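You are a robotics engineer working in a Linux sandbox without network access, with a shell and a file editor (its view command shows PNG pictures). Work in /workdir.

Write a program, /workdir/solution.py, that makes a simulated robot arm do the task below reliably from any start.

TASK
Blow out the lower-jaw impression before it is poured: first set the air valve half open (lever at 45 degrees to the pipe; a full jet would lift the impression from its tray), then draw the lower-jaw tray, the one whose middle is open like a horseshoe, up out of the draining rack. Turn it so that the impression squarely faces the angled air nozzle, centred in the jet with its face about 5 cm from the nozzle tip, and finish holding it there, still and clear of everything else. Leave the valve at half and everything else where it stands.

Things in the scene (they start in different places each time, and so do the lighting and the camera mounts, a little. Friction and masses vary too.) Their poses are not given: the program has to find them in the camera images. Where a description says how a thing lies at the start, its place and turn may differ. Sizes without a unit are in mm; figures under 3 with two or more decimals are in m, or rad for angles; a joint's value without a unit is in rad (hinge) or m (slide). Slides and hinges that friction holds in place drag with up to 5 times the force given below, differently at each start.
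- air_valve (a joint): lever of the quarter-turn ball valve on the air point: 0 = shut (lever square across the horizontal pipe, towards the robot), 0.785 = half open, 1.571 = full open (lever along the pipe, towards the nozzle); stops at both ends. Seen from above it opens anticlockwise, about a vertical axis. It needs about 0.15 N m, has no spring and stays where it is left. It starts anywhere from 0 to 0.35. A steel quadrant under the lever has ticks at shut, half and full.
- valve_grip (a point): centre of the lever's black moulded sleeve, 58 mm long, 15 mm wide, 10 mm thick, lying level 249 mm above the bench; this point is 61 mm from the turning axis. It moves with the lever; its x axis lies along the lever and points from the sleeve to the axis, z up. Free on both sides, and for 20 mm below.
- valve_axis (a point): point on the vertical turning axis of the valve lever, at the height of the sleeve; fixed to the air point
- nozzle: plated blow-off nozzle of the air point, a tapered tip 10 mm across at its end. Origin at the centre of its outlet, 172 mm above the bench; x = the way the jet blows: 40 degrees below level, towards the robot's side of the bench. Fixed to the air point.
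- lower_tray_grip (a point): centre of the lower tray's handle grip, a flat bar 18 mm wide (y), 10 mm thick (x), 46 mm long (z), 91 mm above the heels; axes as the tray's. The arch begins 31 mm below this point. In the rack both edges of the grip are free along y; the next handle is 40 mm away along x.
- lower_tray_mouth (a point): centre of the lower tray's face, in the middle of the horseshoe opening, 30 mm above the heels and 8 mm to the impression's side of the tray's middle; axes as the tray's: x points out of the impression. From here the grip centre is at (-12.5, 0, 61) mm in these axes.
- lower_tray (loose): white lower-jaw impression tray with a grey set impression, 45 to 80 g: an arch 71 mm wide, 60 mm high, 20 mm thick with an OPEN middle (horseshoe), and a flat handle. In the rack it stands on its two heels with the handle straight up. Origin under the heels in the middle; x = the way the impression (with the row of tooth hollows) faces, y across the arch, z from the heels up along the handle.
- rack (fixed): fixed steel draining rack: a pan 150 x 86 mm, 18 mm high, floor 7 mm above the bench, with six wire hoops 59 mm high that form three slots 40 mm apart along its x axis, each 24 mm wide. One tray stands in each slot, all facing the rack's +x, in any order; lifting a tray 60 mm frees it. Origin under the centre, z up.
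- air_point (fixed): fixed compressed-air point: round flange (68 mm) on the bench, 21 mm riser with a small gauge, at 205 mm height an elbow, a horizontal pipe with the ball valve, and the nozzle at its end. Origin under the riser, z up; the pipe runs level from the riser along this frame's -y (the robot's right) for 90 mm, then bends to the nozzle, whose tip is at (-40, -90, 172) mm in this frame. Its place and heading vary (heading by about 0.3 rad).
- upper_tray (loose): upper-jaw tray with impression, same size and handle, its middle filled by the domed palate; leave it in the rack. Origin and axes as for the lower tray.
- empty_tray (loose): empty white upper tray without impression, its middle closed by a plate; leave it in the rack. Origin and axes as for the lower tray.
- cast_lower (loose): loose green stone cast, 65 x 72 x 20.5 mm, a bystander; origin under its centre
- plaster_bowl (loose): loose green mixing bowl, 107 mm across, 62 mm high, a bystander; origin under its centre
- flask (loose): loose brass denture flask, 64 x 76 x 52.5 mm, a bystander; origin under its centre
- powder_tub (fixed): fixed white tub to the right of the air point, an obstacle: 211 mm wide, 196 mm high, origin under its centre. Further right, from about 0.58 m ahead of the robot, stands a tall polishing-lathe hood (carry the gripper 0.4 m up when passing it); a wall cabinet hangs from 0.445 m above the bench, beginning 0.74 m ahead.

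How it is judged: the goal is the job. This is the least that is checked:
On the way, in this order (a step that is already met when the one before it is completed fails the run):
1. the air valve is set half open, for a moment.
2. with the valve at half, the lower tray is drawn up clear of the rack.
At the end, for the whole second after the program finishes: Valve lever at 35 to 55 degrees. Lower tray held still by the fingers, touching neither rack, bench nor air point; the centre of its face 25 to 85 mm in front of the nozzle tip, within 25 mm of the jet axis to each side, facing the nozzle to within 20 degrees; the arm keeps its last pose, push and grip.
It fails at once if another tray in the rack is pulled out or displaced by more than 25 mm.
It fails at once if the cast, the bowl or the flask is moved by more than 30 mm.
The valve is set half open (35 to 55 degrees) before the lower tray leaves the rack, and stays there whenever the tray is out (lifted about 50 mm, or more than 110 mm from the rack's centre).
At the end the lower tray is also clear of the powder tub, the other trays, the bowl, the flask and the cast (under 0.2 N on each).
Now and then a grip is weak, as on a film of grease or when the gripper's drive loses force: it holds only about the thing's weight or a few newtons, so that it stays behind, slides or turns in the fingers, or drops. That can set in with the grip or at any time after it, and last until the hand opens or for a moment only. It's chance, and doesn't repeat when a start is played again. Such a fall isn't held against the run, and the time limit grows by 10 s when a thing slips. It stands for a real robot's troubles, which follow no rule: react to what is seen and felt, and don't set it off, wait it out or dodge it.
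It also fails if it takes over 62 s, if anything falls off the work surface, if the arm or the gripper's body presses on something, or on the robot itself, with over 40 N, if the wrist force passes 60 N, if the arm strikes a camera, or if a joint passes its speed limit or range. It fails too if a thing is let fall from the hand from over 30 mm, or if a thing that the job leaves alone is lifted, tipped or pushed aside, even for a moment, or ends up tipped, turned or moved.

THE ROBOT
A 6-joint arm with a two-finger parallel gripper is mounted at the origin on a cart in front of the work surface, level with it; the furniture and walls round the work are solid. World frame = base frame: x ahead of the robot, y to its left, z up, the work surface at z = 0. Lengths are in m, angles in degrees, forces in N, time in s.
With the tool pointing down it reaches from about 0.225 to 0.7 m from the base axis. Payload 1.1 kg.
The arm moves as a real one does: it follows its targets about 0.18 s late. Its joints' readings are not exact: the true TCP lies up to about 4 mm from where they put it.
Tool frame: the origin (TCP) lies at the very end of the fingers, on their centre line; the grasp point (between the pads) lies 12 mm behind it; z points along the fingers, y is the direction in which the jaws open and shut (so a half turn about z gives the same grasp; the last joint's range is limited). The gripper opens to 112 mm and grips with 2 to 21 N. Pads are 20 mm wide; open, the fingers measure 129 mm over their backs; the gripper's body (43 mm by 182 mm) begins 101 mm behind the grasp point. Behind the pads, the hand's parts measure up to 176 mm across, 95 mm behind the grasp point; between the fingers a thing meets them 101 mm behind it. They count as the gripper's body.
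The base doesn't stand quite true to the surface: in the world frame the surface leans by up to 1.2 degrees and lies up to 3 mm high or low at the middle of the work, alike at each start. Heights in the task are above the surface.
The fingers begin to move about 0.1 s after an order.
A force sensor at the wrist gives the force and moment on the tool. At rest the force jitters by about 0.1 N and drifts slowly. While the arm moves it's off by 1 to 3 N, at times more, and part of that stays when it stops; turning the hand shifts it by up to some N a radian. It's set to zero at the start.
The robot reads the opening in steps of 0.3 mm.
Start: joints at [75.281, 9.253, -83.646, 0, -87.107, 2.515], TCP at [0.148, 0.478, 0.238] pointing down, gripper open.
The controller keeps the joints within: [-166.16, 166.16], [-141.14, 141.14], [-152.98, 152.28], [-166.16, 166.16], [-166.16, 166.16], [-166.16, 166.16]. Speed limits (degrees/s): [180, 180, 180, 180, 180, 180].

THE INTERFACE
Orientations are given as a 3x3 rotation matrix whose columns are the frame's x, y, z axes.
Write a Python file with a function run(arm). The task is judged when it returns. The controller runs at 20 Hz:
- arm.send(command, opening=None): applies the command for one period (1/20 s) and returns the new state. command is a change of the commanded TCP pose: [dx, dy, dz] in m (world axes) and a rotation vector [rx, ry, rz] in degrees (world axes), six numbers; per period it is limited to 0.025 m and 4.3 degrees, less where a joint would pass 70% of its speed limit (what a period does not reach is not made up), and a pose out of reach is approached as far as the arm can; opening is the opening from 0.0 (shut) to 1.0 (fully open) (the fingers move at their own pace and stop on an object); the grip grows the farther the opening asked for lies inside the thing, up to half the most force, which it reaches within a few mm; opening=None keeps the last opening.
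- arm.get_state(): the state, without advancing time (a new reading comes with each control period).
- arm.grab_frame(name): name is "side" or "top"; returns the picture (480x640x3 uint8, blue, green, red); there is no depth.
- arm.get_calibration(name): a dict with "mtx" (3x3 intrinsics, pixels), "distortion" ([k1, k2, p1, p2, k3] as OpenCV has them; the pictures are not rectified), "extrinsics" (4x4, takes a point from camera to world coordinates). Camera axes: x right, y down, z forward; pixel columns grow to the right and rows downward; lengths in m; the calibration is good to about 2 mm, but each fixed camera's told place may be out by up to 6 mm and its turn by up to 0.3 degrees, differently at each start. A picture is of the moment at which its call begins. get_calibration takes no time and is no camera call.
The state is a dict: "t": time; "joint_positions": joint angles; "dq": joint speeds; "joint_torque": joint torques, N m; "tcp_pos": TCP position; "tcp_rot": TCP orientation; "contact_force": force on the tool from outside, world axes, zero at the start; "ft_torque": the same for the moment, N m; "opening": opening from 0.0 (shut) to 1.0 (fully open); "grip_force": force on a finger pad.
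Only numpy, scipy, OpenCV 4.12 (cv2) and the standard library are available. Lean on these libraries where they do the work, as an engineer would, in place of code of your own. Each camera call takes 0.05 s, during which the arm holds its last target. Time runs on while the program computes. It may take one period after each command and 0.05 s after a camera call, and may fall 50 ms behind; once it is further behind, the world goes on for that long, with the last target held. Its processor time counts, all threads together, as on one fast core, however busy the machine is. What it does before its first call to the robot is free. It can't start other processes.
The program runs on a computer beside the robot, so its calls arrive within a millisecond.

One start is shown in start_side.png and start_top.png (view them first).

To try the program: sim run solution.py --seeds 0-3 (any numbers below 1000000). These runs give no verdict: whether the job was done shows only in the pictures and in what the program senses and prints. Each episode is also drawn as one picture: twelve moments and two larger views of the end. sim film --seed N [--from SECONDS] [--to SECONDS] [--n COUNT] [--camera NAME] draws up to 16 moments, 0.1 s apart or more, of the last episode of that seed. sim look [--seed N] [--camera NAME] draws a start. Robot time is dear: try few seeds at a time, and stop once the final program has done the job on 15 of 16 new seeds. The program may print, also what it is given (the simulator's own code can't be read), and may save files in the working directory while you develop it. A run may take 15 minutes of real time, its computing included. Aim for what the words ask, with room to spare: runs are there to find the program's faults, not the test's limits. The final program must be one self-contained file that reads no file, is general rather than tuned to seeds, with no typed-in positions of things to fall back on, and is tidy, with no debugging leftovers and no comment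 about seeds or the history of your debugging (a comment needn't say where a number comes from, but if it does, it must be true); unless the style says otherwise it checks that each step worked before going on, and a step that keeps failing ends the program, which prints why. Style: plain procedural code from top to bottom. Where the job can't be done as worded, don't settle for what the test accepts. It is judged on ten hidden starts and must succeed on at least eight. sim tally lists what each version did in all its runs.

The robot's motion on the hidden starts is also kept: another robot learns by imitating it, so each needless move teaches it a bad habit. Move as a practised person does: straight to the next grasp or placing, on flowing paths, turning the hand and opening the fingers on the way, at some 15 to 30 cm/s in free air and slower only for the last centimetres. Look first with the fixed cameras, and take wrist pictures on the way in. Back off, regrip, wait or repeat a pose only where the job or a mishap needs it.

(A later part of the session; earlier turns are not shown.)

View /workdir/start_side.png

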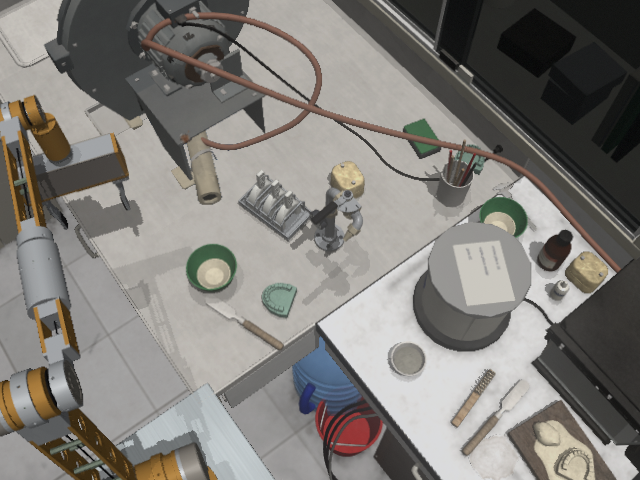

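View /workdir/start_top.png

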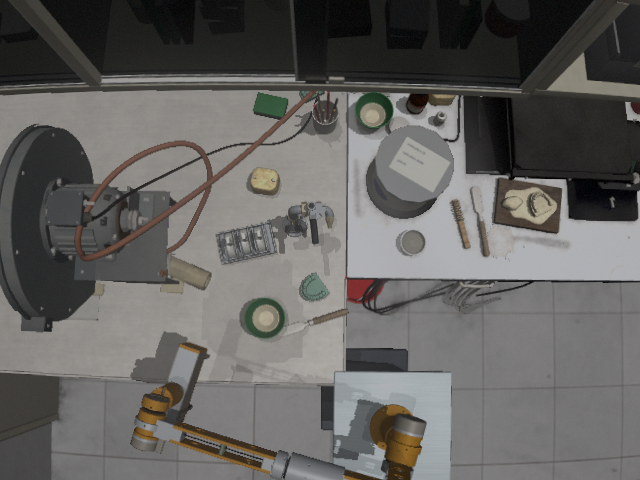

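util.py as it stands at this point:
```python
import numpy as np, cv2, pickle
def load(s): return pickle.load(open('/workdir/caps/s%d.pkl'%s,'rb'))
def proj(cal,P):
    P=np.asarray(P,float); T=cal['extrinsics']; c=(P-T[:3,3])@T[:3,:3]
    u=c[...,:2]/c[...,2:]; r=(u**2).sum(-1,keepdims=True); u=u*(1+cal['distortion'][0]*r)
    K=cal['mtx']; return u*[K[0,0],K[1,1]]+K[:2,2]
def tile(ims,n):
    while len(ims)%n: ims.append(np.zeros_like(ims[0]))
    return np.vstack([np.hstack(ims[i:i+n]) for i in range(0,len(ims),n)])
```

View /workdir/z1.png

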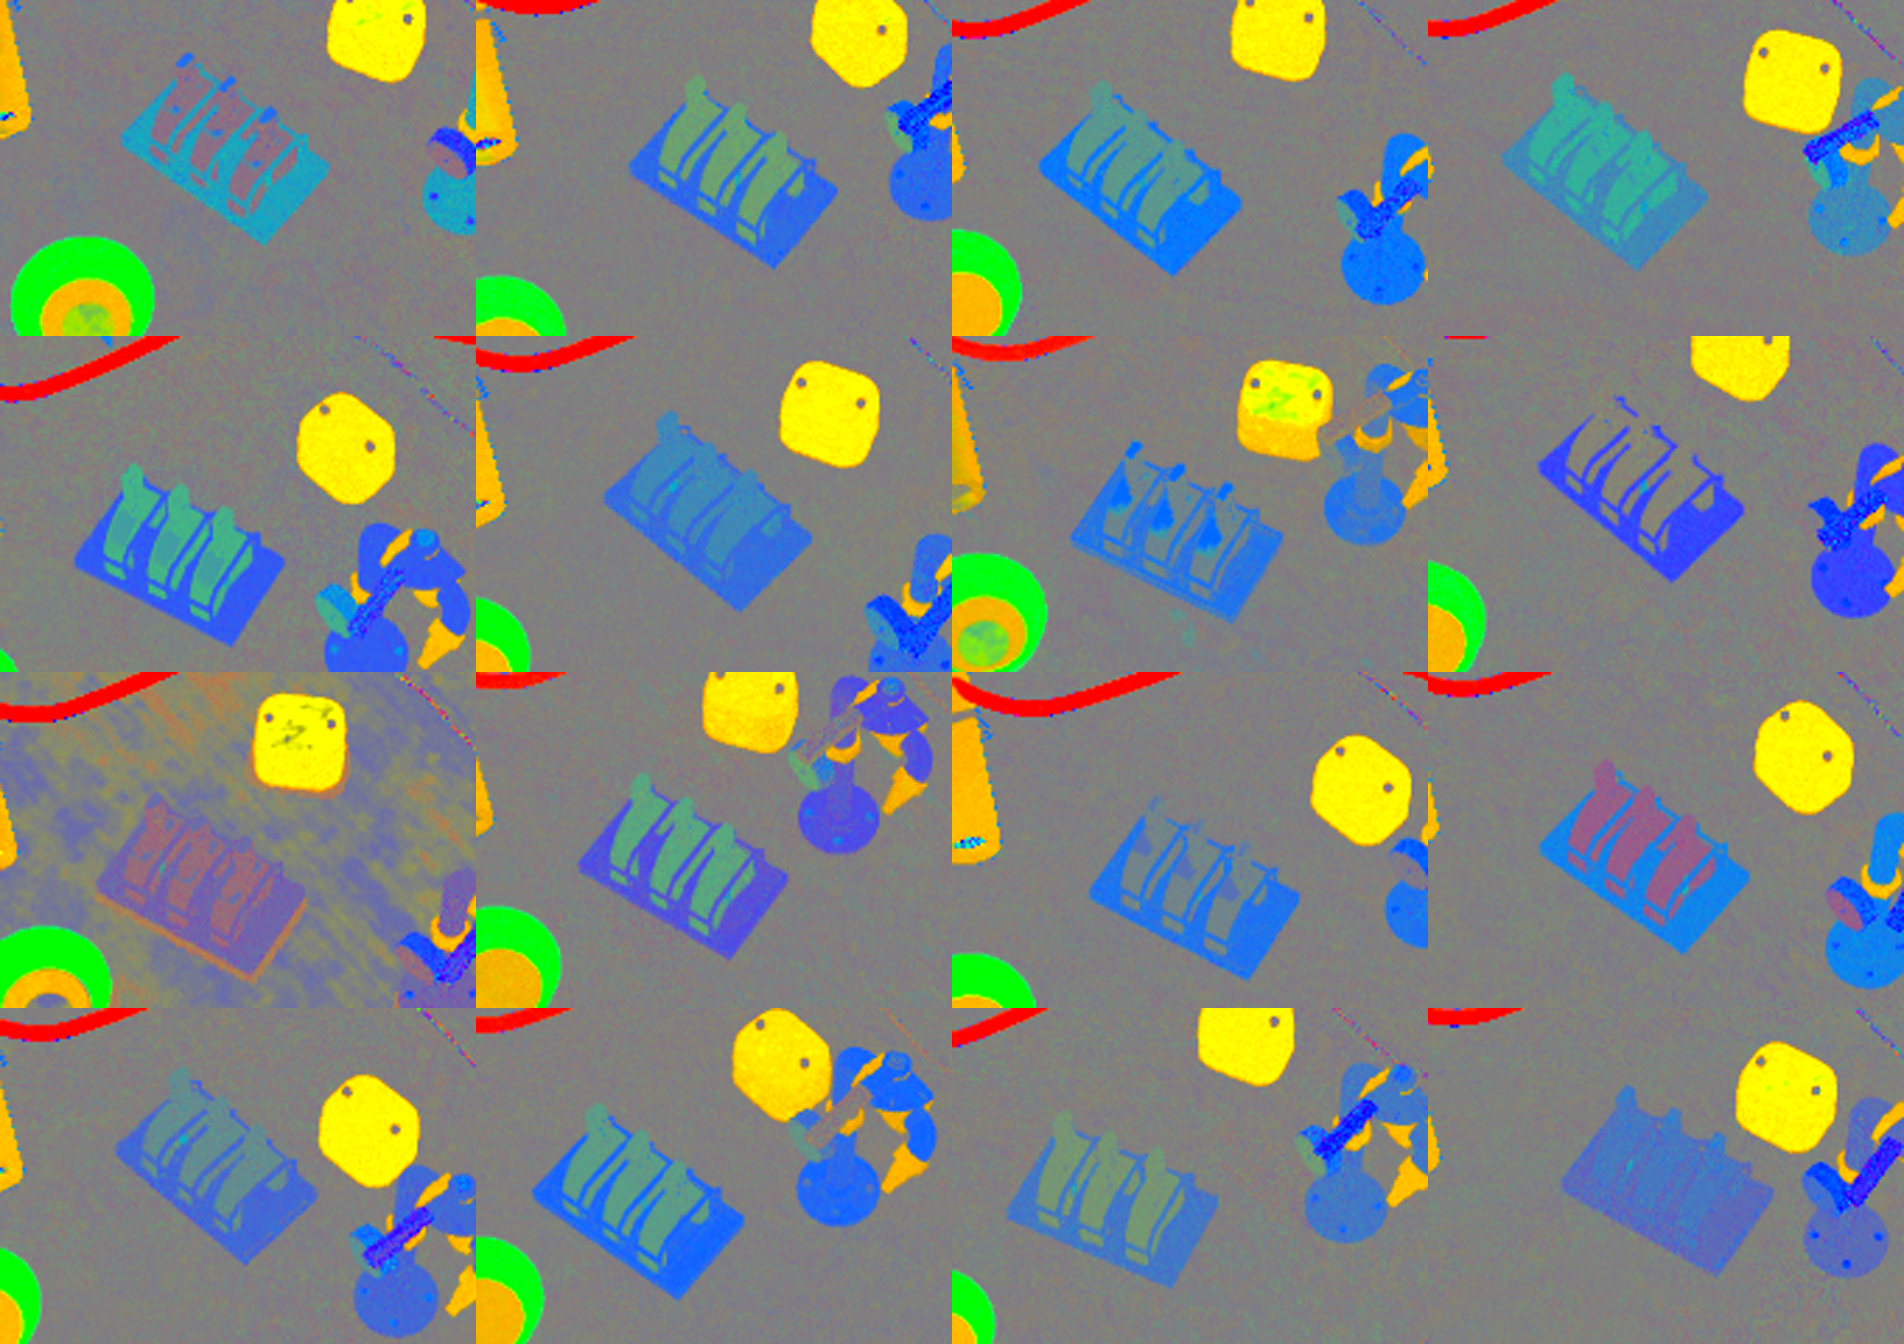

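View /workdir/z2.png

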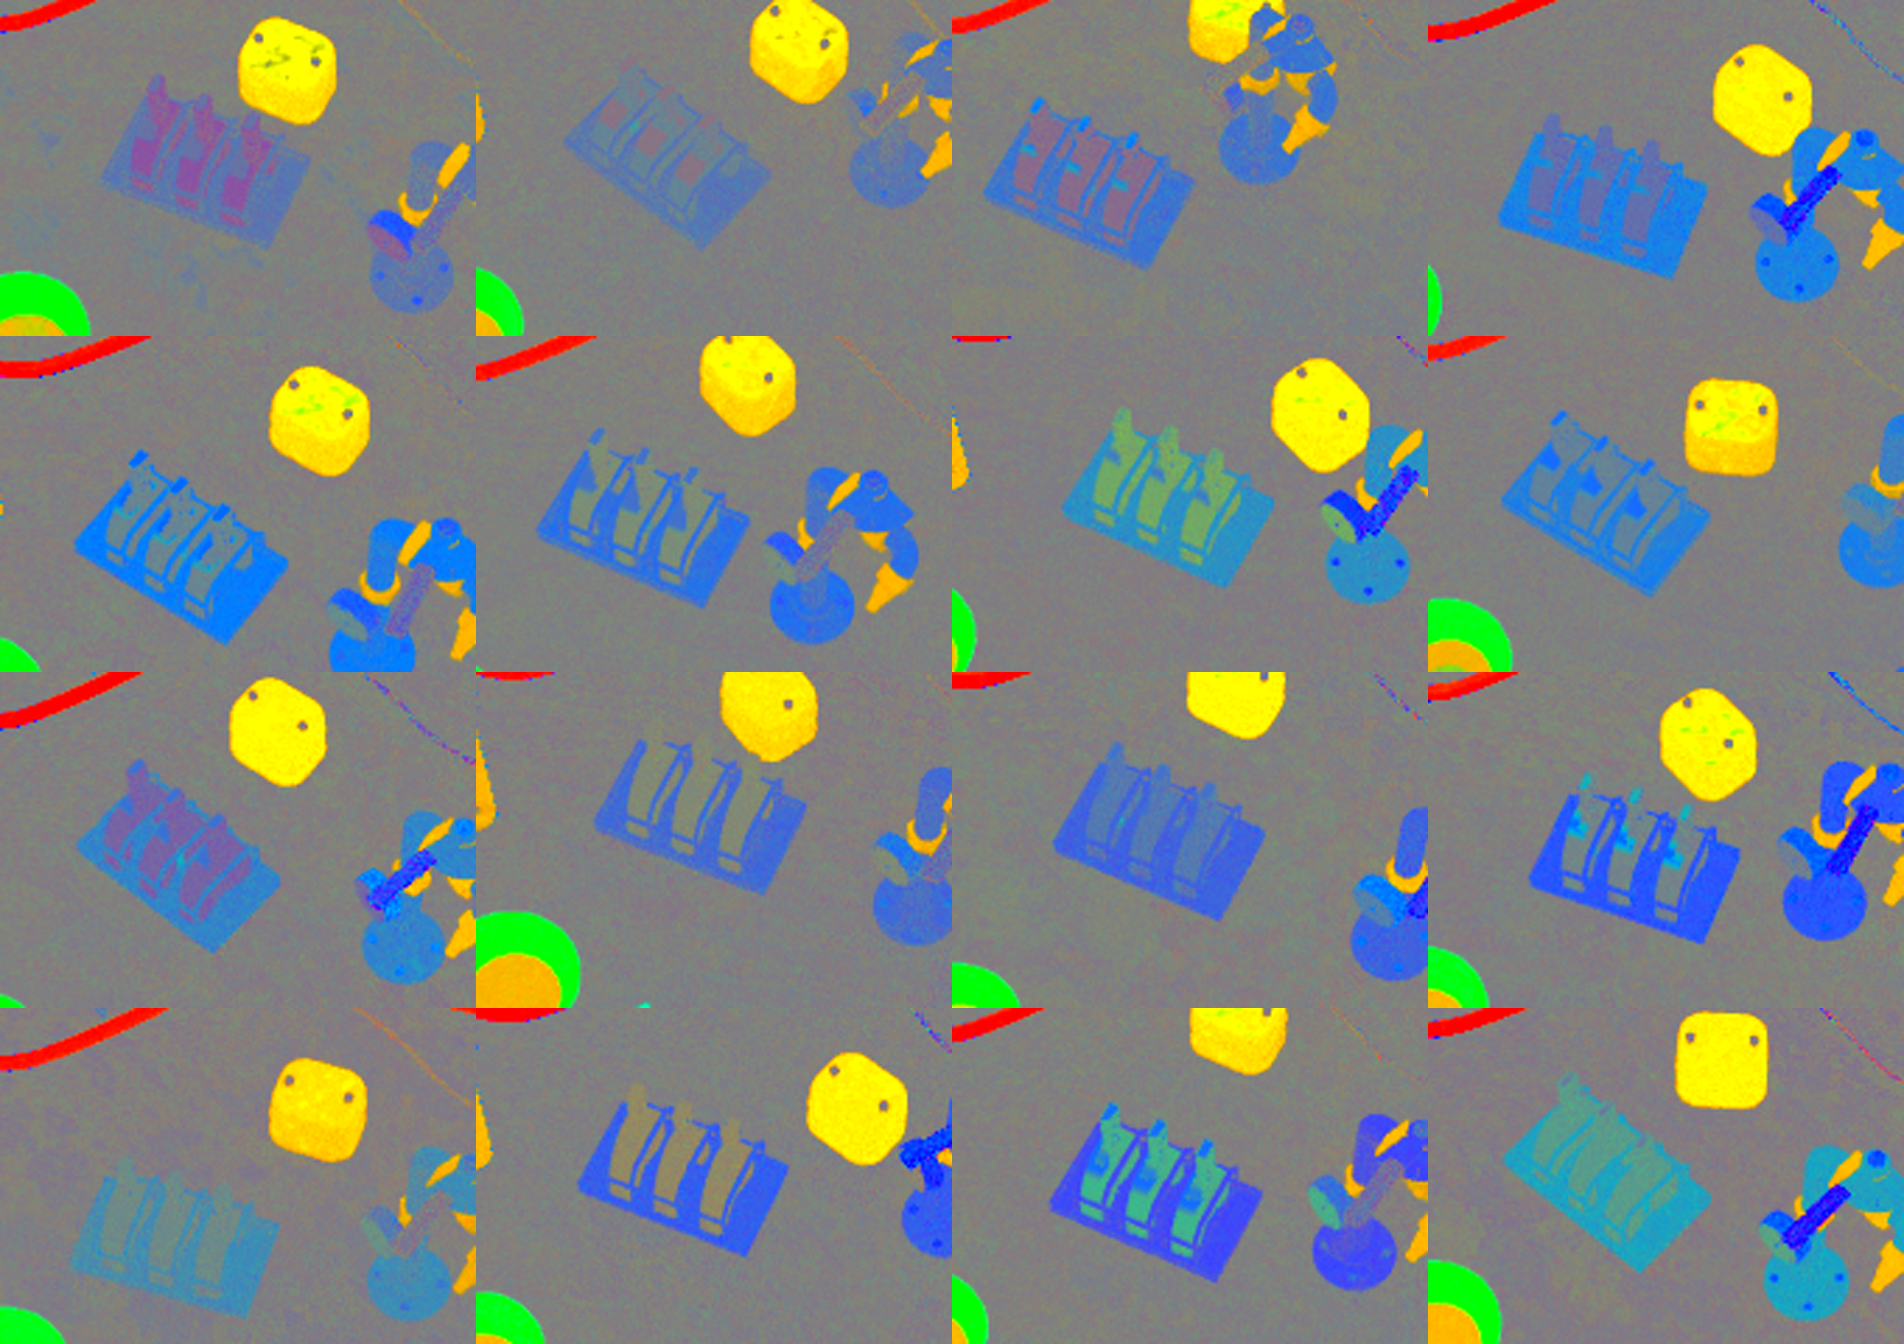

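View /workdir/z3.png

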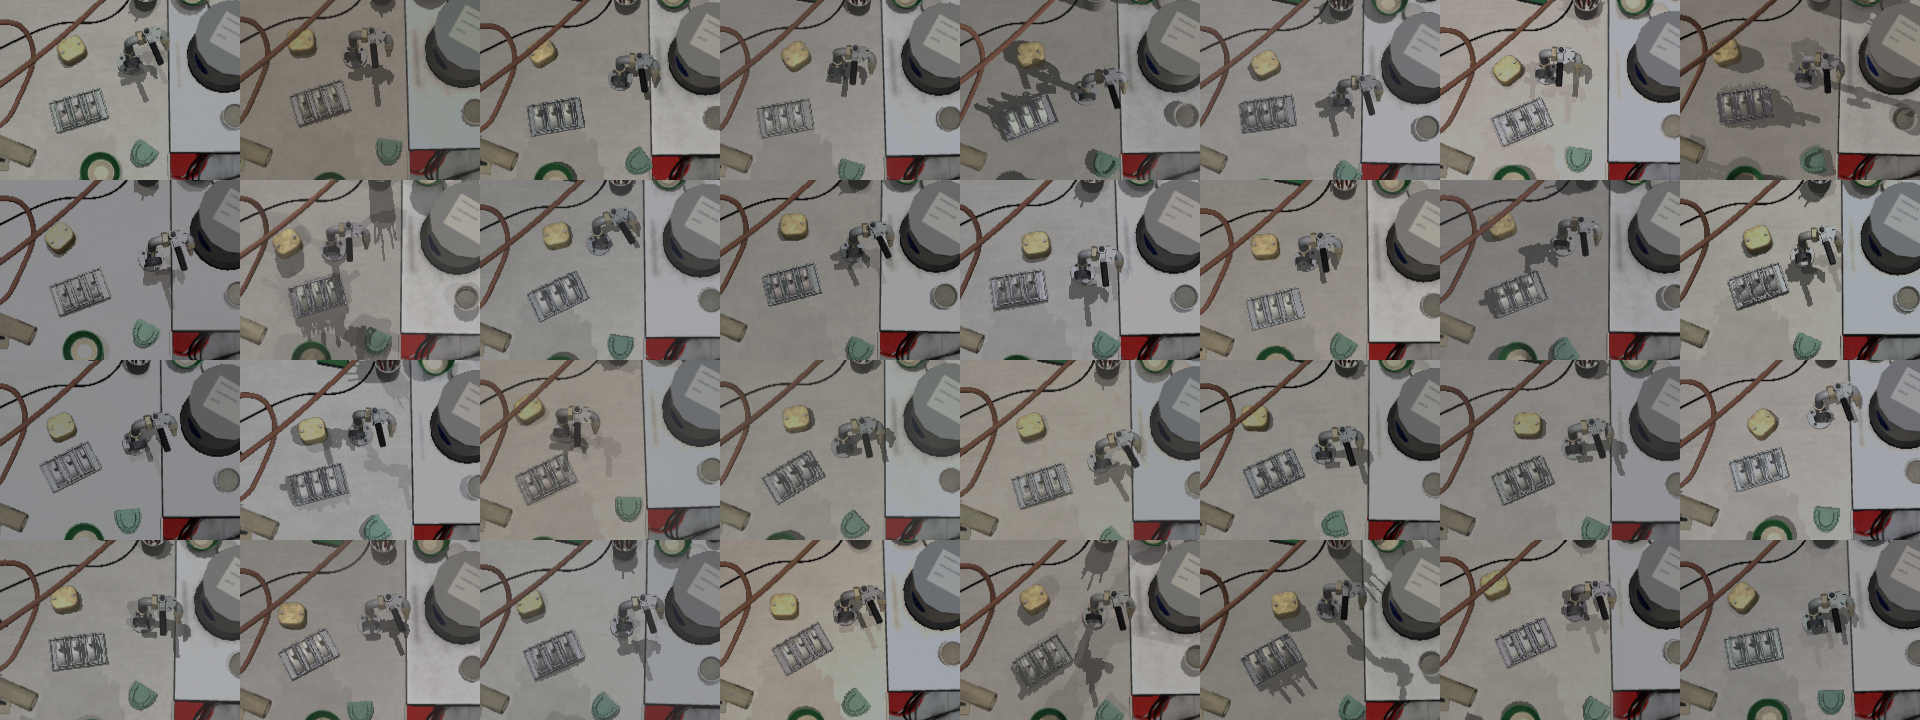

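```bash
cd /workdir; cat > vis.py <<'E'
import numpy as np, cv2
from scipy import ndimage
from scipy.optimize import least_squares
from scipy.spatial.transform import Rotation
STEEL,WHITE,BRASS,BLACK,ORANGE,GREY=range(6)
STEP=0.7
def span(a,b): return np.linspace(a,b,int(abs(b-a)/STEP)+2)
def part(p,n,m,tag=0):
    p=np.reshape(p,(-1,3)); n=np.broadcast_to(n,np.shape(p)) if np.ndim(n)==1 else np.reshape(n,(-1,3))
    return np.column_stack([(p-0.3*n)/1000,n,np.full(len(p),m),np.full(len(p),tag)]).astype('float32')
def box(lo,hi,m,tag=0):
    out=[]
    for k in range(3):
        for s,e in ((-1,lo),(1,hi)):
            ax=[[e[i]] if i==k else span(lo[i],hi[i]) for i in range(3)]
            out.append(part(np.stack(np.meshgrid(*ax),-1),s*np.eye(3)[k],m,tag))
    return np.vstack(out)
def tube(a,b,r,m,r2=None,tag=0):
    a,b=np.array(a,float),np.array(b,float); r2=r if r2 is None else r2
    L=np.linalg.norm(b-a); w=(b-a)/L; u=np.cross(w,[.31,.52,.8]); u/=np.linalg.norm(u); v=np.cross(w,u)
    t=span(0,2*np.pi*r)/r; ring=np.outer(np.cos(t),u)+np.outer(np.sin(t),v)
    s=(span(0,L)/L)[:,None,None]
    out=[part(a+s*(b-a)+(r+s*(r2-r))*ring,ring+0*s,m,tag)]
    for c,rr,n in ((a,r,-w),(b,r2,w)): out.append(part(c+span(0,rr)[:,None,None]*ring,n,m,tag))
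    return np.vstack(out)
def bent(path,r,m): return np.vstack([tube(a,b,r,m) for a,b in zip(path,path[1:])])
def moved(model,dx):
    o=model.copy(); o[:,:3]+=np.array(dx)/1000; return o
def arch(w,h,e):
    t=np.linspace(0,np.pi,260); y=w*np.sign(np.cos(t))*np.abs(np.cos(t))**(2/e); z=h*np.abs(np.sin(t))**(2/e)
    s=np.r_[0,np.cumsum(np.hypot(np.diff(y),np.diff(z)))]; q=span(0,s[-1]); y,z=np.interp(q,s,y),np.interp(q,s,z)
    n=np.column_stack([0*y,np.gradient(z),-np.gradient(y)]); return np.column_stack([0*y,y,z]),n/np.linalg.norm(n,axis=1)[:,None]
G=dict(e=2.3,iw=17,ih=42,hx=13.5,hy=39,hz=57.5,hc=6,rz=35,wr=1.5,pz=3,hxo=-4.5,tw=35.5,th=60,ht=114,
  ay=-45,qr=34,qz=238,fz=7,gx=-32,gz=125,gr=20,cz=140,h1=-24,h2=-66,hr=15,br=16,nr=11,nl=22,hubz=252)
def tray(open_,g=G,tag=0):
    out=[box((g['hxo']-5,-9,60),(g['hxo']+5,9,g['ht']),WHITE,tag)]
    xs=span(-10,10)[:,None,None]*[1,0,0]
    p,n=arch(g['tw'],g['th'],g['e']); out.append(part(p+xs,n+0*xs,WHITE,tag))
    Y,Z=np.meshgrid(span(-36,36),span(0,60)); k=(abs(Y)/g['tw'])**g['e']+(Z/g['th'])**g['e']<1
    if open_:
        k&=(abs(Y)/g['iw'])**g['e']+(Z/g['ih'])**g['e']>1
        p,n=arch(g['iw'],g['ih'],g['e']); out.append(part(p+xs,-n+0*xs,WHITE,tag))
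    for s in (-1,1): out.append(part(np.column_stack([0*Y[k]+10*s,Y[k],Z[k]]),np.array([s,0,0]),WHITE,tag))
    return np.vstack(out)
def rack(opens=(0,0,0),g=G):
    out=[box((-75,-43,g['pz']),(75,43,7),STEEL)]
    for s in (-1,1):
        out+=[box((-75,42*s-1,7),(75,42*s+1,18),STEEL),box((74*s-1,-43,7),(74*s+1,43,18),STEEL)]
    hy,hz,c=g['hy'],g['hz'],g['hc']
    for i,x in enumerate((-40,0,40)):
        out.append(moved(tray(opens[i],g,i+1),(x,0,7)))
        for s in (-1,1):
            u=x+s*g['hx']
            out.append(bent([(u,-hy,7),(u,-hy,hz-c),(u,c-hy,hz),(u,hy-c,hz),(u,hy,hz-c),(u,hy,7)],g['wr'],STEEL))
            out.append(tube((x-g['hx'],s*hy,g['rz']),(x+g['hx'],s*hy,g['rz']),g['wr'],STEEL))
    return np.vstack(out)
def airpoint(g=G):
    ay=g['ay']; jet=np.array([-np.cos(.698),0,-np.sin(.698)]); tip=np.array([-40,-90,172.]); b=g['br']
    out=[tube((0,0,0),(0,0,g['fz']),34,STEEL),tube((0,0,7),(0,0,20),15,STEEL),
      bent([(0,0,7),(0,0,205-b),(0,-.3*b,205-.3*b),(0,-b,205),(0,-90+b,205),(-.25*b,-90+.3*b,205-.2*b),tip-jet*36],10.5,STEEL),
      tube(tip-jet*(g['nl']+12),tip-jet*g['nl'],g['nr']+2,BRASS),tube(tip-jet*g['nl'],tip,g['nr']-1,BRASS,5),
      tube((0,g['h1']+6,205),(0,g['h1']-6,205),g['hr'],BRASS),tube((0,g['h2']+6,205),(0,g['h2']-6,205),g['hr'],BRASS),
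      tube((0,g['h1']-6,205),(0,g['h2']+6,205),g['hr']-1,BRASS),
      tube((0,0,g['cz']-6),(0,0,g['cz']+6),13,BRASS),tube((g['gx']+8,0,g['gz']),(g['gx']-8,0,g['gz']),g['gr'],BLACK),
      tube((0,ay,205),(0,ay,g['hubz']),10,STEEL),tube((0,ay,g['hubz']),(0,ay,g['hubz']+6),6,BLACK),
      box((-90,ay-7.5,244),(-32,ay+7.5,254),BLACK,1),box((-32,ay-7,247),(0,ay+7,251),STEEL,1)]
    r,a=np.meshgrid(span(0,g['qr']),np.linspace(-.15,1.72,110))
    out.append(part(np.stack([-r*np.cos(a),ay-r*np.sin(a),0*r+g['qz']],-1),np.array([0,0,1]),STEEL))
    return np.vstack(out)
def rz(a): c,s=np.cos(a),np.sin(a); return np.array([[c,-s,0],[s,c,0],[0,0,1]])
def project(cam,P):
    T=cam['extrinsics']; c=(P-T[:3,3])@T[:3,:3]; u=c[...,:2]/c[...,2:]
    u=u*(1+cam['distortion'][0]*(u*u).sum(-1,keepdims=True)); K=cam['mtx']
    return u*K[0,0]+K[:2,2],c[...,2]
def onplane(cam,uv,z):
    u=cv2.undistortPoints(np.reshape(uv,(-1,1,2)).astype(float),cam['mtx'],cam['distortion'])[:,0]
    T=cam['extrinsics']; d=np.column_stack([u,np.ones(len(u))])@T[:3,:3].T
    return T[:3,3]+d*((z-T[2,3])/d[:,2])[:,None]
def features(im):
    l=np.log(im.astype('float32')+2); f=np.dstack([l.mean(2),l[...,2]-l[...,0],l[...,1]-(l[...,0]+l[...,2])/2])
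    f-=np.median(f[170:290:2,240:330:2].reshape(-1,3),0)
    return np.clip(f,[-2,-.12,-.06],[2,.12,.06]).astype('float32')
def render(cam,model,place,pose,margin=3):
    P=place(pose,model[:,:3],model[:,7]); N=(place(pose,model[:,:3]+model[:,3:6],model[:,7])-P)
    k=np.flatnonzero(((cam['extrinsics'][:3,3]-P)*N).sum(1)>0)
    uv,z=project(cam,P[k]); o=np.floor(uv.min(0)).astype(int)-margin-1; w,h=np.ceil(uv.max(0)).astype(int)+margin+2-o
    q=((uv-o+.5)*2).astype(int); key=np.full(4*w*h,1<<60)
    np.minimum.at(key,q[:,1]*2*w+q[:,0],((z*1e5).astype(np.int64)<<24)+k)
    key=key.reshape(2*h,2*w); hit=key<1<<60; idx=np.where(hit,key&0xffffff,0)
    mat=np.where(hit,model[idx,6],-1); up=np.maximum(N[idx,2],0)
    L=[~hit]
    for m in np.unique(model[:,6]): L+=[mat==m,(mat==m)*up]
    B=np.dstack([cv2.GaussianBlur(cv2.resize(l.astype('float32'),(w,h),interpolation=cv2.INTER_AREA),(3,3),.55) for l in L])
    dist,(r,c)=ndimage.distance_transform_edt(~hit,return_indices=True)
    near=idx[r,c][::2,::2]; keep=dist[::2,::2]<=2*margin
    v,u=np.nonzero(keep); src=model[near[keep]]
    px=np.column_stack([u,v])+o
    return dict(B=B[keep],X=src[:,:3].astype(float),tag=src[:,7],px=px,off=px-project(cam,place(pose,src[:,:3],src[:,7]))[0])
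def sample(F,uv):
    return np.column_stack([ndimage.map_coordinates(F[...,i],uv.T[::-1],order=1,mode='nearest') for i in range(F.shape[2])])
FLOOR=np.array([.08,.004,.003])
def explain(B,f):
    w=np.ones_like(f)
    for _ in range(3):
        mu=np.column_stack([np.linalg.solve((B.T*w[:,i])@B+1e-3*np.eye(B.shape[1]),B.T@(w[:,i]*f[:,i])) for i in range(f.shape[1])])
        r=f-B@mu; s=1.5*np.median(abs(r),0)+FLOOR; w=1/(1+(r/s/2)**2)
    return B@mu,s
def fit(cam,F,model,place,pose,blurs=(1.5,.7,0)):
    pose=np.array(pose,float)
    for b in blurs:
        Fb=cv2.GaussianBlur(F,(0,0),b) if b else F
        R=render(cam,model,place,pose); B=R['B']
        def seen(p): return sample(Fb,project(cam,place(p,R['X'],R['tag']))[0]+R['off'])
        for _ in range(2):
            pred,s=explain(B,seen(pose))
            res=least_squares(lambda d:((seen(pose+(d-1)*SC[:len(pose)])-pred)/s).ravel(),np.ones(len(pose)),loss='cauchy',f_scale=2,diff_step=.3,max_nfev=6,xtol=1e-2)
            pose=pose+(res.x-1)*SC[:len(pose)]
    return pose,res.cost/len(B)
SC=np.array([.001,.001,.015,.015])
def place_rack(p,X,tag): return X@rz(p[2]).T+[p[0],p[1],0]
def place_air(p,X,tag):
    X=X.astype(float); ax=np.array([0,G['ay']/1000,0]); k=tag==1; X=X-ax; X[k]=X[k]@rz(p[3]).T
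    return X@rz(p[2]).T+[p[0],p[1],0]
def overlay(cam,im,F,model,place,pose,z=6,size=None):
    R=render(cam,model,place,pose,margin=6); px=R['px']; f=F[px[:,1],px[:,0]]; pred,s=explain(R['B'],f)
    c=((px.min(0)+px.max(0))//2); W,H=size or (px.max(0)-px.min(0))//2+1
    P=np.zeros_like(F); P[px[:,1],px[:,0]]=pred
    def vv(F): 
        F=F[c[1]-H:c[1]+H,c[0]-W:c[0]+W]; i=150+F[...,0]*110; c1,c2=F[...,1],F[...,2]
        return cv2.resize(np.clip(np.dstack([i-c1*600-c2*400,i+c2*800,i+c1*600-c2*400]),0,255).astype('uint8'),None,fx=z,fy=z,interpolation=cv2.INTER_CUBIC)
    return np.hstack([vv(F),vv(P)])
E
cat > t1.py <<'E'
from util import *; from vis import *; import time
d=load(1); RK=rack((0,1,0)); AP=airpoint(); print(len(RK),len(AP))
c=d['top_cal']; p=onplane(c,[170+140/2,140+186/2],.02)[0]; a=onplane(c,[170+268/2,140+90/2],.255)[0]; print(p,a)
ims=[]
for n in ('top','side'):
    im=np.mean(d[n],0); F=features(im); cam=d[n+'_cal']; t=time.time()
    pr,c1=fit(cam,F,RK,place_rack,[p[0],p[1],2.1],(2,1.5,.7,0)); pa,c2=fit(cam,F,AP,place_air,[a[0],a[1],.08,.05],(2,1.5,.7,0)); print(pr,pa,c1,c2,time.time()-t)
    ims.append(np.hstack([overlay(cam,im,F,RK,place_rack,pr,6,(42,42)),overlay(cam,im,F,AP,place_air,pa,6,(42,42))]))
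cv2.imwrite('z1.png',np.vstack(ims))
E
python3 t1.py
```

View /workdir/z1.png

```text
204370 193285
[0.50659099 0.41413097 0.02      ] [0.57726937 0.23955242 0.255     ]
[0.51259362 0.415926   2.12336888] [0.58065888 0.24365727 0.02676879 0.15039276] 0.840935069209074 1.5400321682988118 0.856287956237793
[0.51754499 0.40253218 2.12719256] [ 0.58571538  0.2298052  -0.02846918  0.10979687] 0.9114121263841484 1.779365892153291 0.9458575248718262
```

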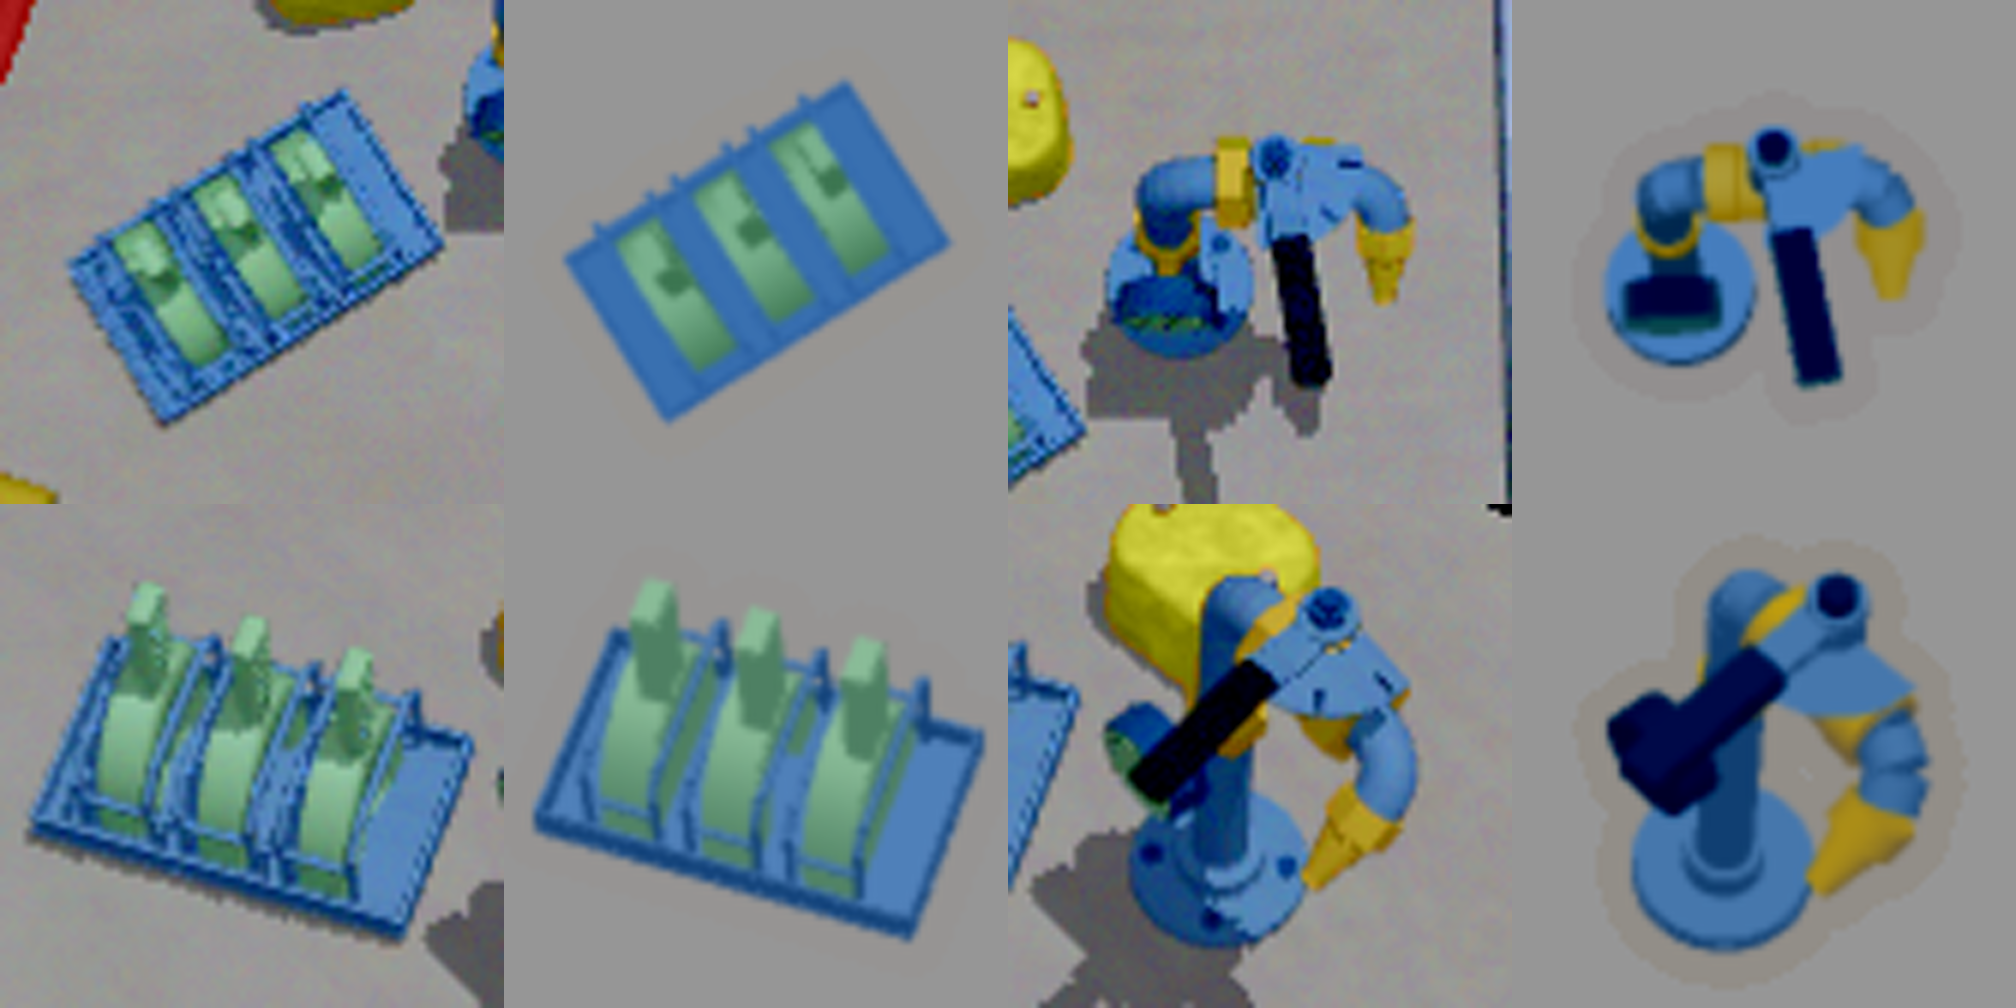

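```bash
cd /workdir; cat >> vis.py <<'E'
CELL=.0025
GX,GY=np.meshgrid(np.arange(.25,.75,CELL),np.arange(.0,.65,CELL),indexing='ij')
def plan_view(cam,im,z):
    uv=project(cam,np.dstack([GX,GY,0*GX+z]))[0].astype('float32')
    return cv2.remap(im.astype('float32'),uv,None,cv2.INTER_LINEAR)
def patch_score(view,x,y,hl,hw,rim,angles):
    g=np.arange(-42,43)*CELL; X,Y=np.meshgrid(g,g,indexing='ij'); out=[]
    for a in angles:
        d=np.maximum(abs(X*np.cos(a)+Y*np.sin(a)-x)-hl,abs(Y*np.cos(a)-X*np.sin(a)-y)-hw)
        i,o=d<0,(d>CELL/2)&(d<rim)
        out.append(cv2.filter2D(view,-1,(i/i.sum()-o/o.sum()).astype('float32')))
    return np.array(out)
def spot_rack(cam,im):
    l=np.log(im.mean(2)+2).astype('float32'); e=np.minimum(np.hypot(cv2.Sobel(l,-1,1,0),cv2.Sobel(l,-1,0,1)),.5)
    A=np.radians(np.arange(15,195,5)); S=patch_score(plan_view(cam,e,.02),0,0,.078,.046,.015,A)
    k,i,j=np.unravel_index(S.argmax(),S.shape); return [GX[i,j],GY[i,j],A[k]],S.max()
def spot_air(cam,im):
    l=np.log(im+2); c=l[...,2]-l[...,0]; brass=np.clip((c-np.median(c[170:290,240:330]))/.15,0,1)
    dark=np.clip(np.median(l[170:290,240:330])-l.mean(2)-.5,0,1)
    A=np.radians(np.arange(-30,46,5)); L=np.radians(np.arange(-30,86,5))
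    S=patch_score(plan_view(cam,brass,.187),-.028,-.045,.014,.007,.012,A)+patch_score(plan_view(cam,brass,.212),0,.02,.014,.005,.01,A)
    T=patch_score(plan_view(cam,dark,.252),-.061,0,.028,.007,.009,L)
    tot=S.max(0)+1.5*T.max(0); i,j=np.unravel_index(tot.argmax(),tot.shape); a=A[S[:,i,j].argmax()]
    return [GX[i,j],GY[i,j],a,L[T[:,i,j].argmax()]-a],tot.max()
E
cat > t2.py <<'E'
import os; os.environ['OMP_NUM_THREADS']=os.environ['OPENBLAS_NUM_THREADS']='1'
from util import *; from vis import *; import time
from multiprocessing import Pool
cv2.setNumThreads(1)
np.set_printoptions(precision=3,suppress=True,linewidth=200)
RK=rack(); AP=airpoint()
def f(s):
    d=load(s); im=np.mean(d['top'],0); c=d['top_cal']; t=time.time()
    r,s1=spot_rack(c,im); a,s2=spot_air(c,im); t=time.time()-t; o={}
    for n in ('top','side'):
        im=np.mean(d[n],0); F=features(im); cam=d[n+'_cal']
        pr,c1=fit(cam,F,RK,place_rack,r,(3,2,1.5,.7,0)); pa,c2=fit(cam,F,AP,place_air,a,(3,2,1.5,.7,0)); o[n]=(pr,pa,c1,c2)
    print(s,np.array([t,s1,s2]),o['top'][0],o['top'][0]-r,o['side'][0]-o['top'][0],'|',o['top'][1],o['top'][1]-a,o['side'][1]-o['top'][1],flush=True)
    return o
pickle.dump(Pool(4).map(f,range(48)),open('poses.pkl','wb'))
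E
python3 t2.py | sort -n
```

```text
0 [1.676 0.357 2.647] [0.527 0.375 1.707] [ 0.002  0.005 -0.039] [-0.01   0.001  0.012] | [ 0.644  0.174 -0.105  0.037] [0.002 0.004 0.069 0.037] [-0.009  0.002 -0.025  0.062]
1 [1.34  0.331 2.755] [0.513 0.416 2.123] [0.005 0.001 0.029] [ 0.005 -0.013  0.006] | [0.581 0.244 0.027 0.152] [ 0.001  0.006  0.114 -0.023] [ 0.004 -0.014 -0.042  0.018]
2 [1.366 0.316 2.76 ] [0.51  0.378 1.741] [ 0.002  0.001 -0.004] [-0.001  0.006  0.014] | [0.657 0.227 0.042 0.19 ] [0.002 0.002 0.042 0.015] [ 0.001  0.007 -0.014  0.045]
3 [1.538 0.366 2.63 ] [0.495 0.368 1.966] [0.003 0.003 0.046] [0.003 0.    0.001] | [ 0.628  0.27  -0.123  0.344] [ 0.001  0.003  0.051 -0.005] [ 0.002  0.    -0.022  0.028]
4 [1.335 0.378 2.549] [0.532 0.387 1.734] [ 0.002  0.002 -0.012] [ 0.002 -0.003  0.01 ] | [0.65  0.188 0.192 0.309] [-0.     0.005  0.105 -0.04 ] [ 0.004 -0.002 -0.001  0.02 ]
5 [1.296 0.374 2.634] [0.53  0.4   1.827] [ 0.003  0.003 -0.005] [-0.     0.003  0.008] | [0.66  0.207 0.161 0.069] [-0.     0.004  0.161 -0.105] [ 0.002  0.002 -0.045  0.063]
6 [1.507 0.335 2.016] [0.519 0.377 1.869] [0.004 0.002 0.036] [0.006 0.005 0.002] | [0.626 0.199 0.174 0.032] [ 0.001  0.002  0.087 -0.055] [ 0.005  0.005 -0.03   0.034]
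7 [1.298 0.348 2.634] [0.523 0.406 1.83 ] [ 0.003  0.004 -0.003] [-0.005  0.002 -0.017] | [ 0.567  0.173 -0.031  0.224] [-0.     0.006  0.143 -0.038] [-0.004  0.001 -0.03   0.021]
8 [1.28  0.354 2.499] [0.507 0.409 2.06 ] [ 0.002  0.004 -0.035] [-0.    -0.008  0.011] | [0.663 0.223 0.316 0.037] [ 0.     0.006  0.142 -0.05 ] [ 0.001 -0.008 -0.047  0.016]
9 [1.655 0.294 2.637] [0.542 0.378 2.047] [0.005 0.003 0.04 ] [-0.014  0.003  0.009] | [0.661 0.211 0.013 0.259] [ 0.001  0.001  0.013 -0.003] [-0.013  0.004 -0.012  0.038]
10 [1.339 0.35  2.334] [0.539 0.374 1.784] [0.001 0.001 0.038] [-0.002  0.006 -0.009] | [0.639 0.185 0.296 0.085] [-0.001  0.007  0.121 -0.002] [-0.     0.005 -0.05   0.039]
11 [1.331 0.314 2.79 ] [0.489 0.384 1.734] [ 0.001 -0.001  0.076] [ 0.012  0.005 -0.005] | [ 0.578  0.168 -0.012  0.171] [ 0.001  0.005  0.076 -0.004] [ 0.014  0.004 -0.02   0.047]
12 [1.385 0.361 2.732] [0.504 0.412 1.801] [0.001 0.002 0.056] [-0.006 -0.002 -0.003] | [0.586 0.219 0.18  0.309] [ 0.001  0.004  0.093 -0.04 ] [-0.005 -0.001  0.001  0.032]
13 [1.323 0.299 2.177] [0.539 0.405 1.832] [ 0.004  0.003 -0.   ] [-0.01  -0.003 -0.006] | [0.689 0.191 0.266 0.291] [ 0.001  0.004  0.092 -0.059] [-0.01  -0.003 -0.032  0.053]
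14 [1.387 0.32  2.623] [0.53  0.386 2.093] [ 0.003  0.001 -0.002] [ 0.001 -0.01   0.004] | [0.635 0.194 0.312 0.173] [ 0.     0.004  0.051 -0.001] [ 0.001 -0.009 -0.025  0.02 ]
15 [1.348 0.366 1.943] [0.525 0.407 1.728] [ 0.002  0.002 -0.017] [-0.003 -0.005 -0.001] | [0.62  0.223 0.301 0.155] [-0.002  0.006  0.126 -0.019] [-0.004 -0.006 -0.031  0.012]
16 [1.378 0.356 2.684] [0.516 0.377 1.862] [0.004 0.002 0.029] [0.006 0.    0.004] | [0.666 0.196 0.346 0.044] [ 0.001  0.003  0.084 -0.044] [ 0.006  0.001 -0.025  0.051]
17 [1.402 0.33  2.184] [0.528 0.372 1.859] [0.005 0.002 0.027] [ 0.001 -0.009  0.011] | [ 0.653  0.233 -0.033  0.154] [ 0.     0.003  0.054 -0.02 ] [ 0.003 -0.008 -0.032  0.03 ]
18 [1.856 0.372 2.755] [0.512 0.402 1.736] [ 0.002  0.002 -0.009] [-0.003  0.001  0.003] | [ 0.614  0.177 -0.054  0.22 ] [ 0.001  0.005  0.12  -0.042] [-0.002  0.001 -0.02   0.04 ]
19 [1.539 0.353 2.6  ] [0.514 0.415 1.752] [0.001 0.002 0.006] [ 0.    -0.007 -0.012] | [ 0.639  0.219 -0.098  0.058] [-0.001  0.002  0.077 -0.029] [ 0.001 -0.006 -0.01   0.005]
20 [1.396 0.284 2.859] [0.503 0.378 1.951] [0.003 0.003 0.031] [ 0.005  0.001 -0.006] | [0.572 0.176 0.095 0.195] [ 0.002  0.003  0.095 -0.067] [ 0.003  0.002 -0.016  0.042]
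21 [1.353 0.351 2.226] [0.536 0.399 1.757] [0.003 0.001 0.012] [-0.016 -0.012 -0.003] | [0.585 0.154 0.09  0.22 ] [ 0.002  0.004  0.09  -0.042] [-0.015 -0.009 -0.019  0.02 ]
22 [1.373 0.323 2.741] [0.509 0.37  2.003] [ 0.004  0.002 -0.004] [-0.004  0.002  0.008] | [ 0.647  0.258 -0.032  0.024] [0.002 0.003 0.056 0.024] [-0.002  0.003 -0.045  0.099]
23 [1.661 0.262 2.771] [0.527 0.389 1.763] [0.002 0.001 0.017] [-0.007  0.003 -0.003] | [ 0.608  0.18  -0.095  0.196] [ 0.001  0.005  0.167 -0.066] [-0.005  0.003 -0.034  0.066]
24 [1.306 0.358 2.449] [0.5   0.391 1.931] [0.003 0.003 0.011] [ 0.006 -0.017  0.004] | [0.6   0.155 0.19  0.157] [-0.     0.005  0.103 -0.017] [ 0.007 -0.016 -0.048 -0.445]
25 [1.308 0.286 2.139] [0.493 0.359 1.867] [ 0.003 -0.001  0.034] [ 0.008  0.007 -0.003] | [0.626 0.276 0.068 0.024] [0.001 0.004 0.068 0.024] [ 0.008  0.006 -0.035  0.041]
26 [1.402 0.355 2.396] [0.51  0.377 2.014] [0.003 0.004 0.007] [ 0.004 -0.005  0.013] | [0.671 0.22  0.295 0.244] [ 0.001  0.003  0.034 -0.018] [ 0.005 -0.003 -0.024  0.02 ]
27 [1.395 0.356 2.645] [0.528 0.375 1.849] [ 0.003 -0.     0.017] [-0.005  0.002  0.   ] | [0.635 0.168 0.244 0.238] [-0.     0.003  0.157 -0.112] [-0.005  0.    -0.083  0.073]
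28 [1.32  0.319 2.77 ] [0.532 0.413 1.735] [ 0.004  0.003 -0.011] [-0.001 -0.007 -0.009] | [0.578 0.193 0.038 0.092] [0.003 0.003 0.038 0.004] [-0.003 -0.007 -0.027  0.026]
29 [1.349 0.362 2.869] [0.489 0.387 1.824] [ 0.002  0.002 -0.008] [ 0.003  0.002 -0.004] | [0.628 0.261 0.035 0.156] [ 0.     0.001  0.035 -0.018] [ 0.002 -0.    -0.031  0.027]
30 [1.344 0.3   2.629] [0.497 0.379 1.97 ] [0.004 0.002 0.05 ] [0.007 0.004 0.005] | [ 0.637  0.215 -0.029  0.2  ] [0.002 0.005 0.058 0.026] [ 0.008  0.003 -0.031  0.029]
31 [1.416 0.312 2.358] [0.544 0.368 1.912] [ 0.006  0.001 -0.008] [-0.016 -0.01   0.014] | [0.633 0.202 0.118 0.216] [ 0.     0.005  0.118 -0.046] [-0.015 -0.008 -0.011  0.001]
32 [1.38  0.364 2.595] [0.543 0.395 2.035] [0.005 0.003 0.028] [-0.003 -0.008 -0.004] | [0.617 0.175 0.292 0.075] [-0.     0.005  0.118 -0.012] [ 0.    -0.006 -0.049  0.056]
33 [1.341 0.29  2.847] [0.514 0.39  1.814] [ 0.001  0.003 -0.019] [-0.005 -0.003  0.014] | [ 0.65   0.233 -0.071  0.322] [ 0.     0.005  0.104 -0.027] [-0.005 -0.002 -0.023  0.044]
34 [1.44  0.303 2.092] [0.488 0.398 2.016] [0.005 0.003 0.009] [ 0.002  0.005 -0.01 ] | [ 0.615  0.297 -0.052  0.088] [0.002 0.002 0.035 0.001] [ 0.004  0.003 -0.049  0.082]
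35 [1.358 0.349 2.105] [0.507 0.386 2.132] [0.002 0.003 0.038] [-0.004 -0.004  0.007] | [0.603 0.204 0.188 0.07 ] [-0.002  0.004  0.101 -0.017] [-0.005 -0.003 -0.02   0.001]
36 [1.345 0.327 2.324] [0.495 0.379 1.882] [ 0.005  0.004 -0.038] [0.003 0.002 0.002] | [0.575 0.177 0.312 0.208] [-0.003  0.004  0.138 -0.054] [ 0.003  0.002 -0.044  0.022]
37 [1.293 0.337 2.898] [0.531 0.397 2.017] [0.004 0.005 0.01 ] [-0.001 -0.004  0.017] | [0.596 0.215 0.106 0.229] [-0.001  0.003  0.106 -0.033] [-0.    -0.002 -0.016  0.012]
38 [1.319 0.334 2.593] [0.52  0.379 1.987] [ 0.003  0.006 -0.02 ] [ 0.    -0.004 -0.002] | [0.614 0.193 0.106 0.204] [-0.001  0.003  0.106 -0.058] [ 0.001 -0.004 -0.009  0.019]
39 [1.347 0.359 2.686] [0.518 0.386 1.841] [0.003 0.003 0.008] [ 0.    -0.001  0.016] | [0.674 0.173 0.316 0.043] [-0.001  0.006  0.142 -0.044] [ 0.002 -0.002 -0.074  0.064]
40 [1.339 0.355 2.451] [0.519 0.388 1.732] [ 0.004  0.003 -0.013] [0.015 0.01  0.011] | [ 0.605  0.171 -0.046  0.105] [-0.     0.003  0.129 -0.069] [ 0.017  0.008 -0.038  0.054]
41 [1.311 0.344 1.954] [0.534 0.402 2.089] [ 0.004  0.004 -0.005] [ 0.003 -0.007 -0.015] | [0.626 0.192 0.147 0.282] [-0.002  0.005  0.147 -0.067] [ 0.004 -0.006 -0.01  -0.005]
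42 [1.362 0.269 1.802] [0.531 0.38  2.014] [0.001 0.002 0.007] [0.002 0.007 0.002] | [0.628 0.151 0.236 0.091] [0.    0.003 0.061 0.004] [ 0.003  0.007 -0.012  0.036]
43 [1.433 0.361 2.827] [0.523 0.367 2.101] [0.003 0.002 0.007] [ 0.005 -0.011 -0.016] | [0.623 0.204 0.101 0.321] [-0.002  0.004  0.101 -0.028] [ 0.004 -0.011 -0.029 -0.356]
44 [1.333 0.233 2.703] [0.502 0.375 2.14 ] [-0.003 -0.003 -0.042] [-0.002 -0.008 -0.001] | [ 0.624  0.187 -0.028  0.286] [0.002 0.005 0.059 0.024] [-0.001 -0.007 -0.022  0.029]
45 [1.3   0.329 2.756] [0.526 0.383 2.071] [ 0.001  0.003 -0.024] [-0.007 -0.017 -0.015] | [ 0.664  0.183 -0.074  0.009] [-0.001  0.003  0.1   -0.078] [-0.007  0.013 -0.046  0.416]
46 [1.354 0.329 2.639] [0.539 0.361 1.988] [ 0.004  0.004 -0.019] [-0.001  0.013  0.006] | [0.628 0.181 0.001 0.267] [0.003 0.001 0.001 0.005] [ 0.     0.011 -0.032  0.048]
47 [1.309 0.349 2.762] [0.533 0.404 1.749] [0.003 0.004 0.003] [-0.008 -0.006  0.008] | [0.608 0.193 0.182 0.006] [ 0.     0.006  0.182 -0.081] [-0.009 -0.006 -0.042  0.043]
```

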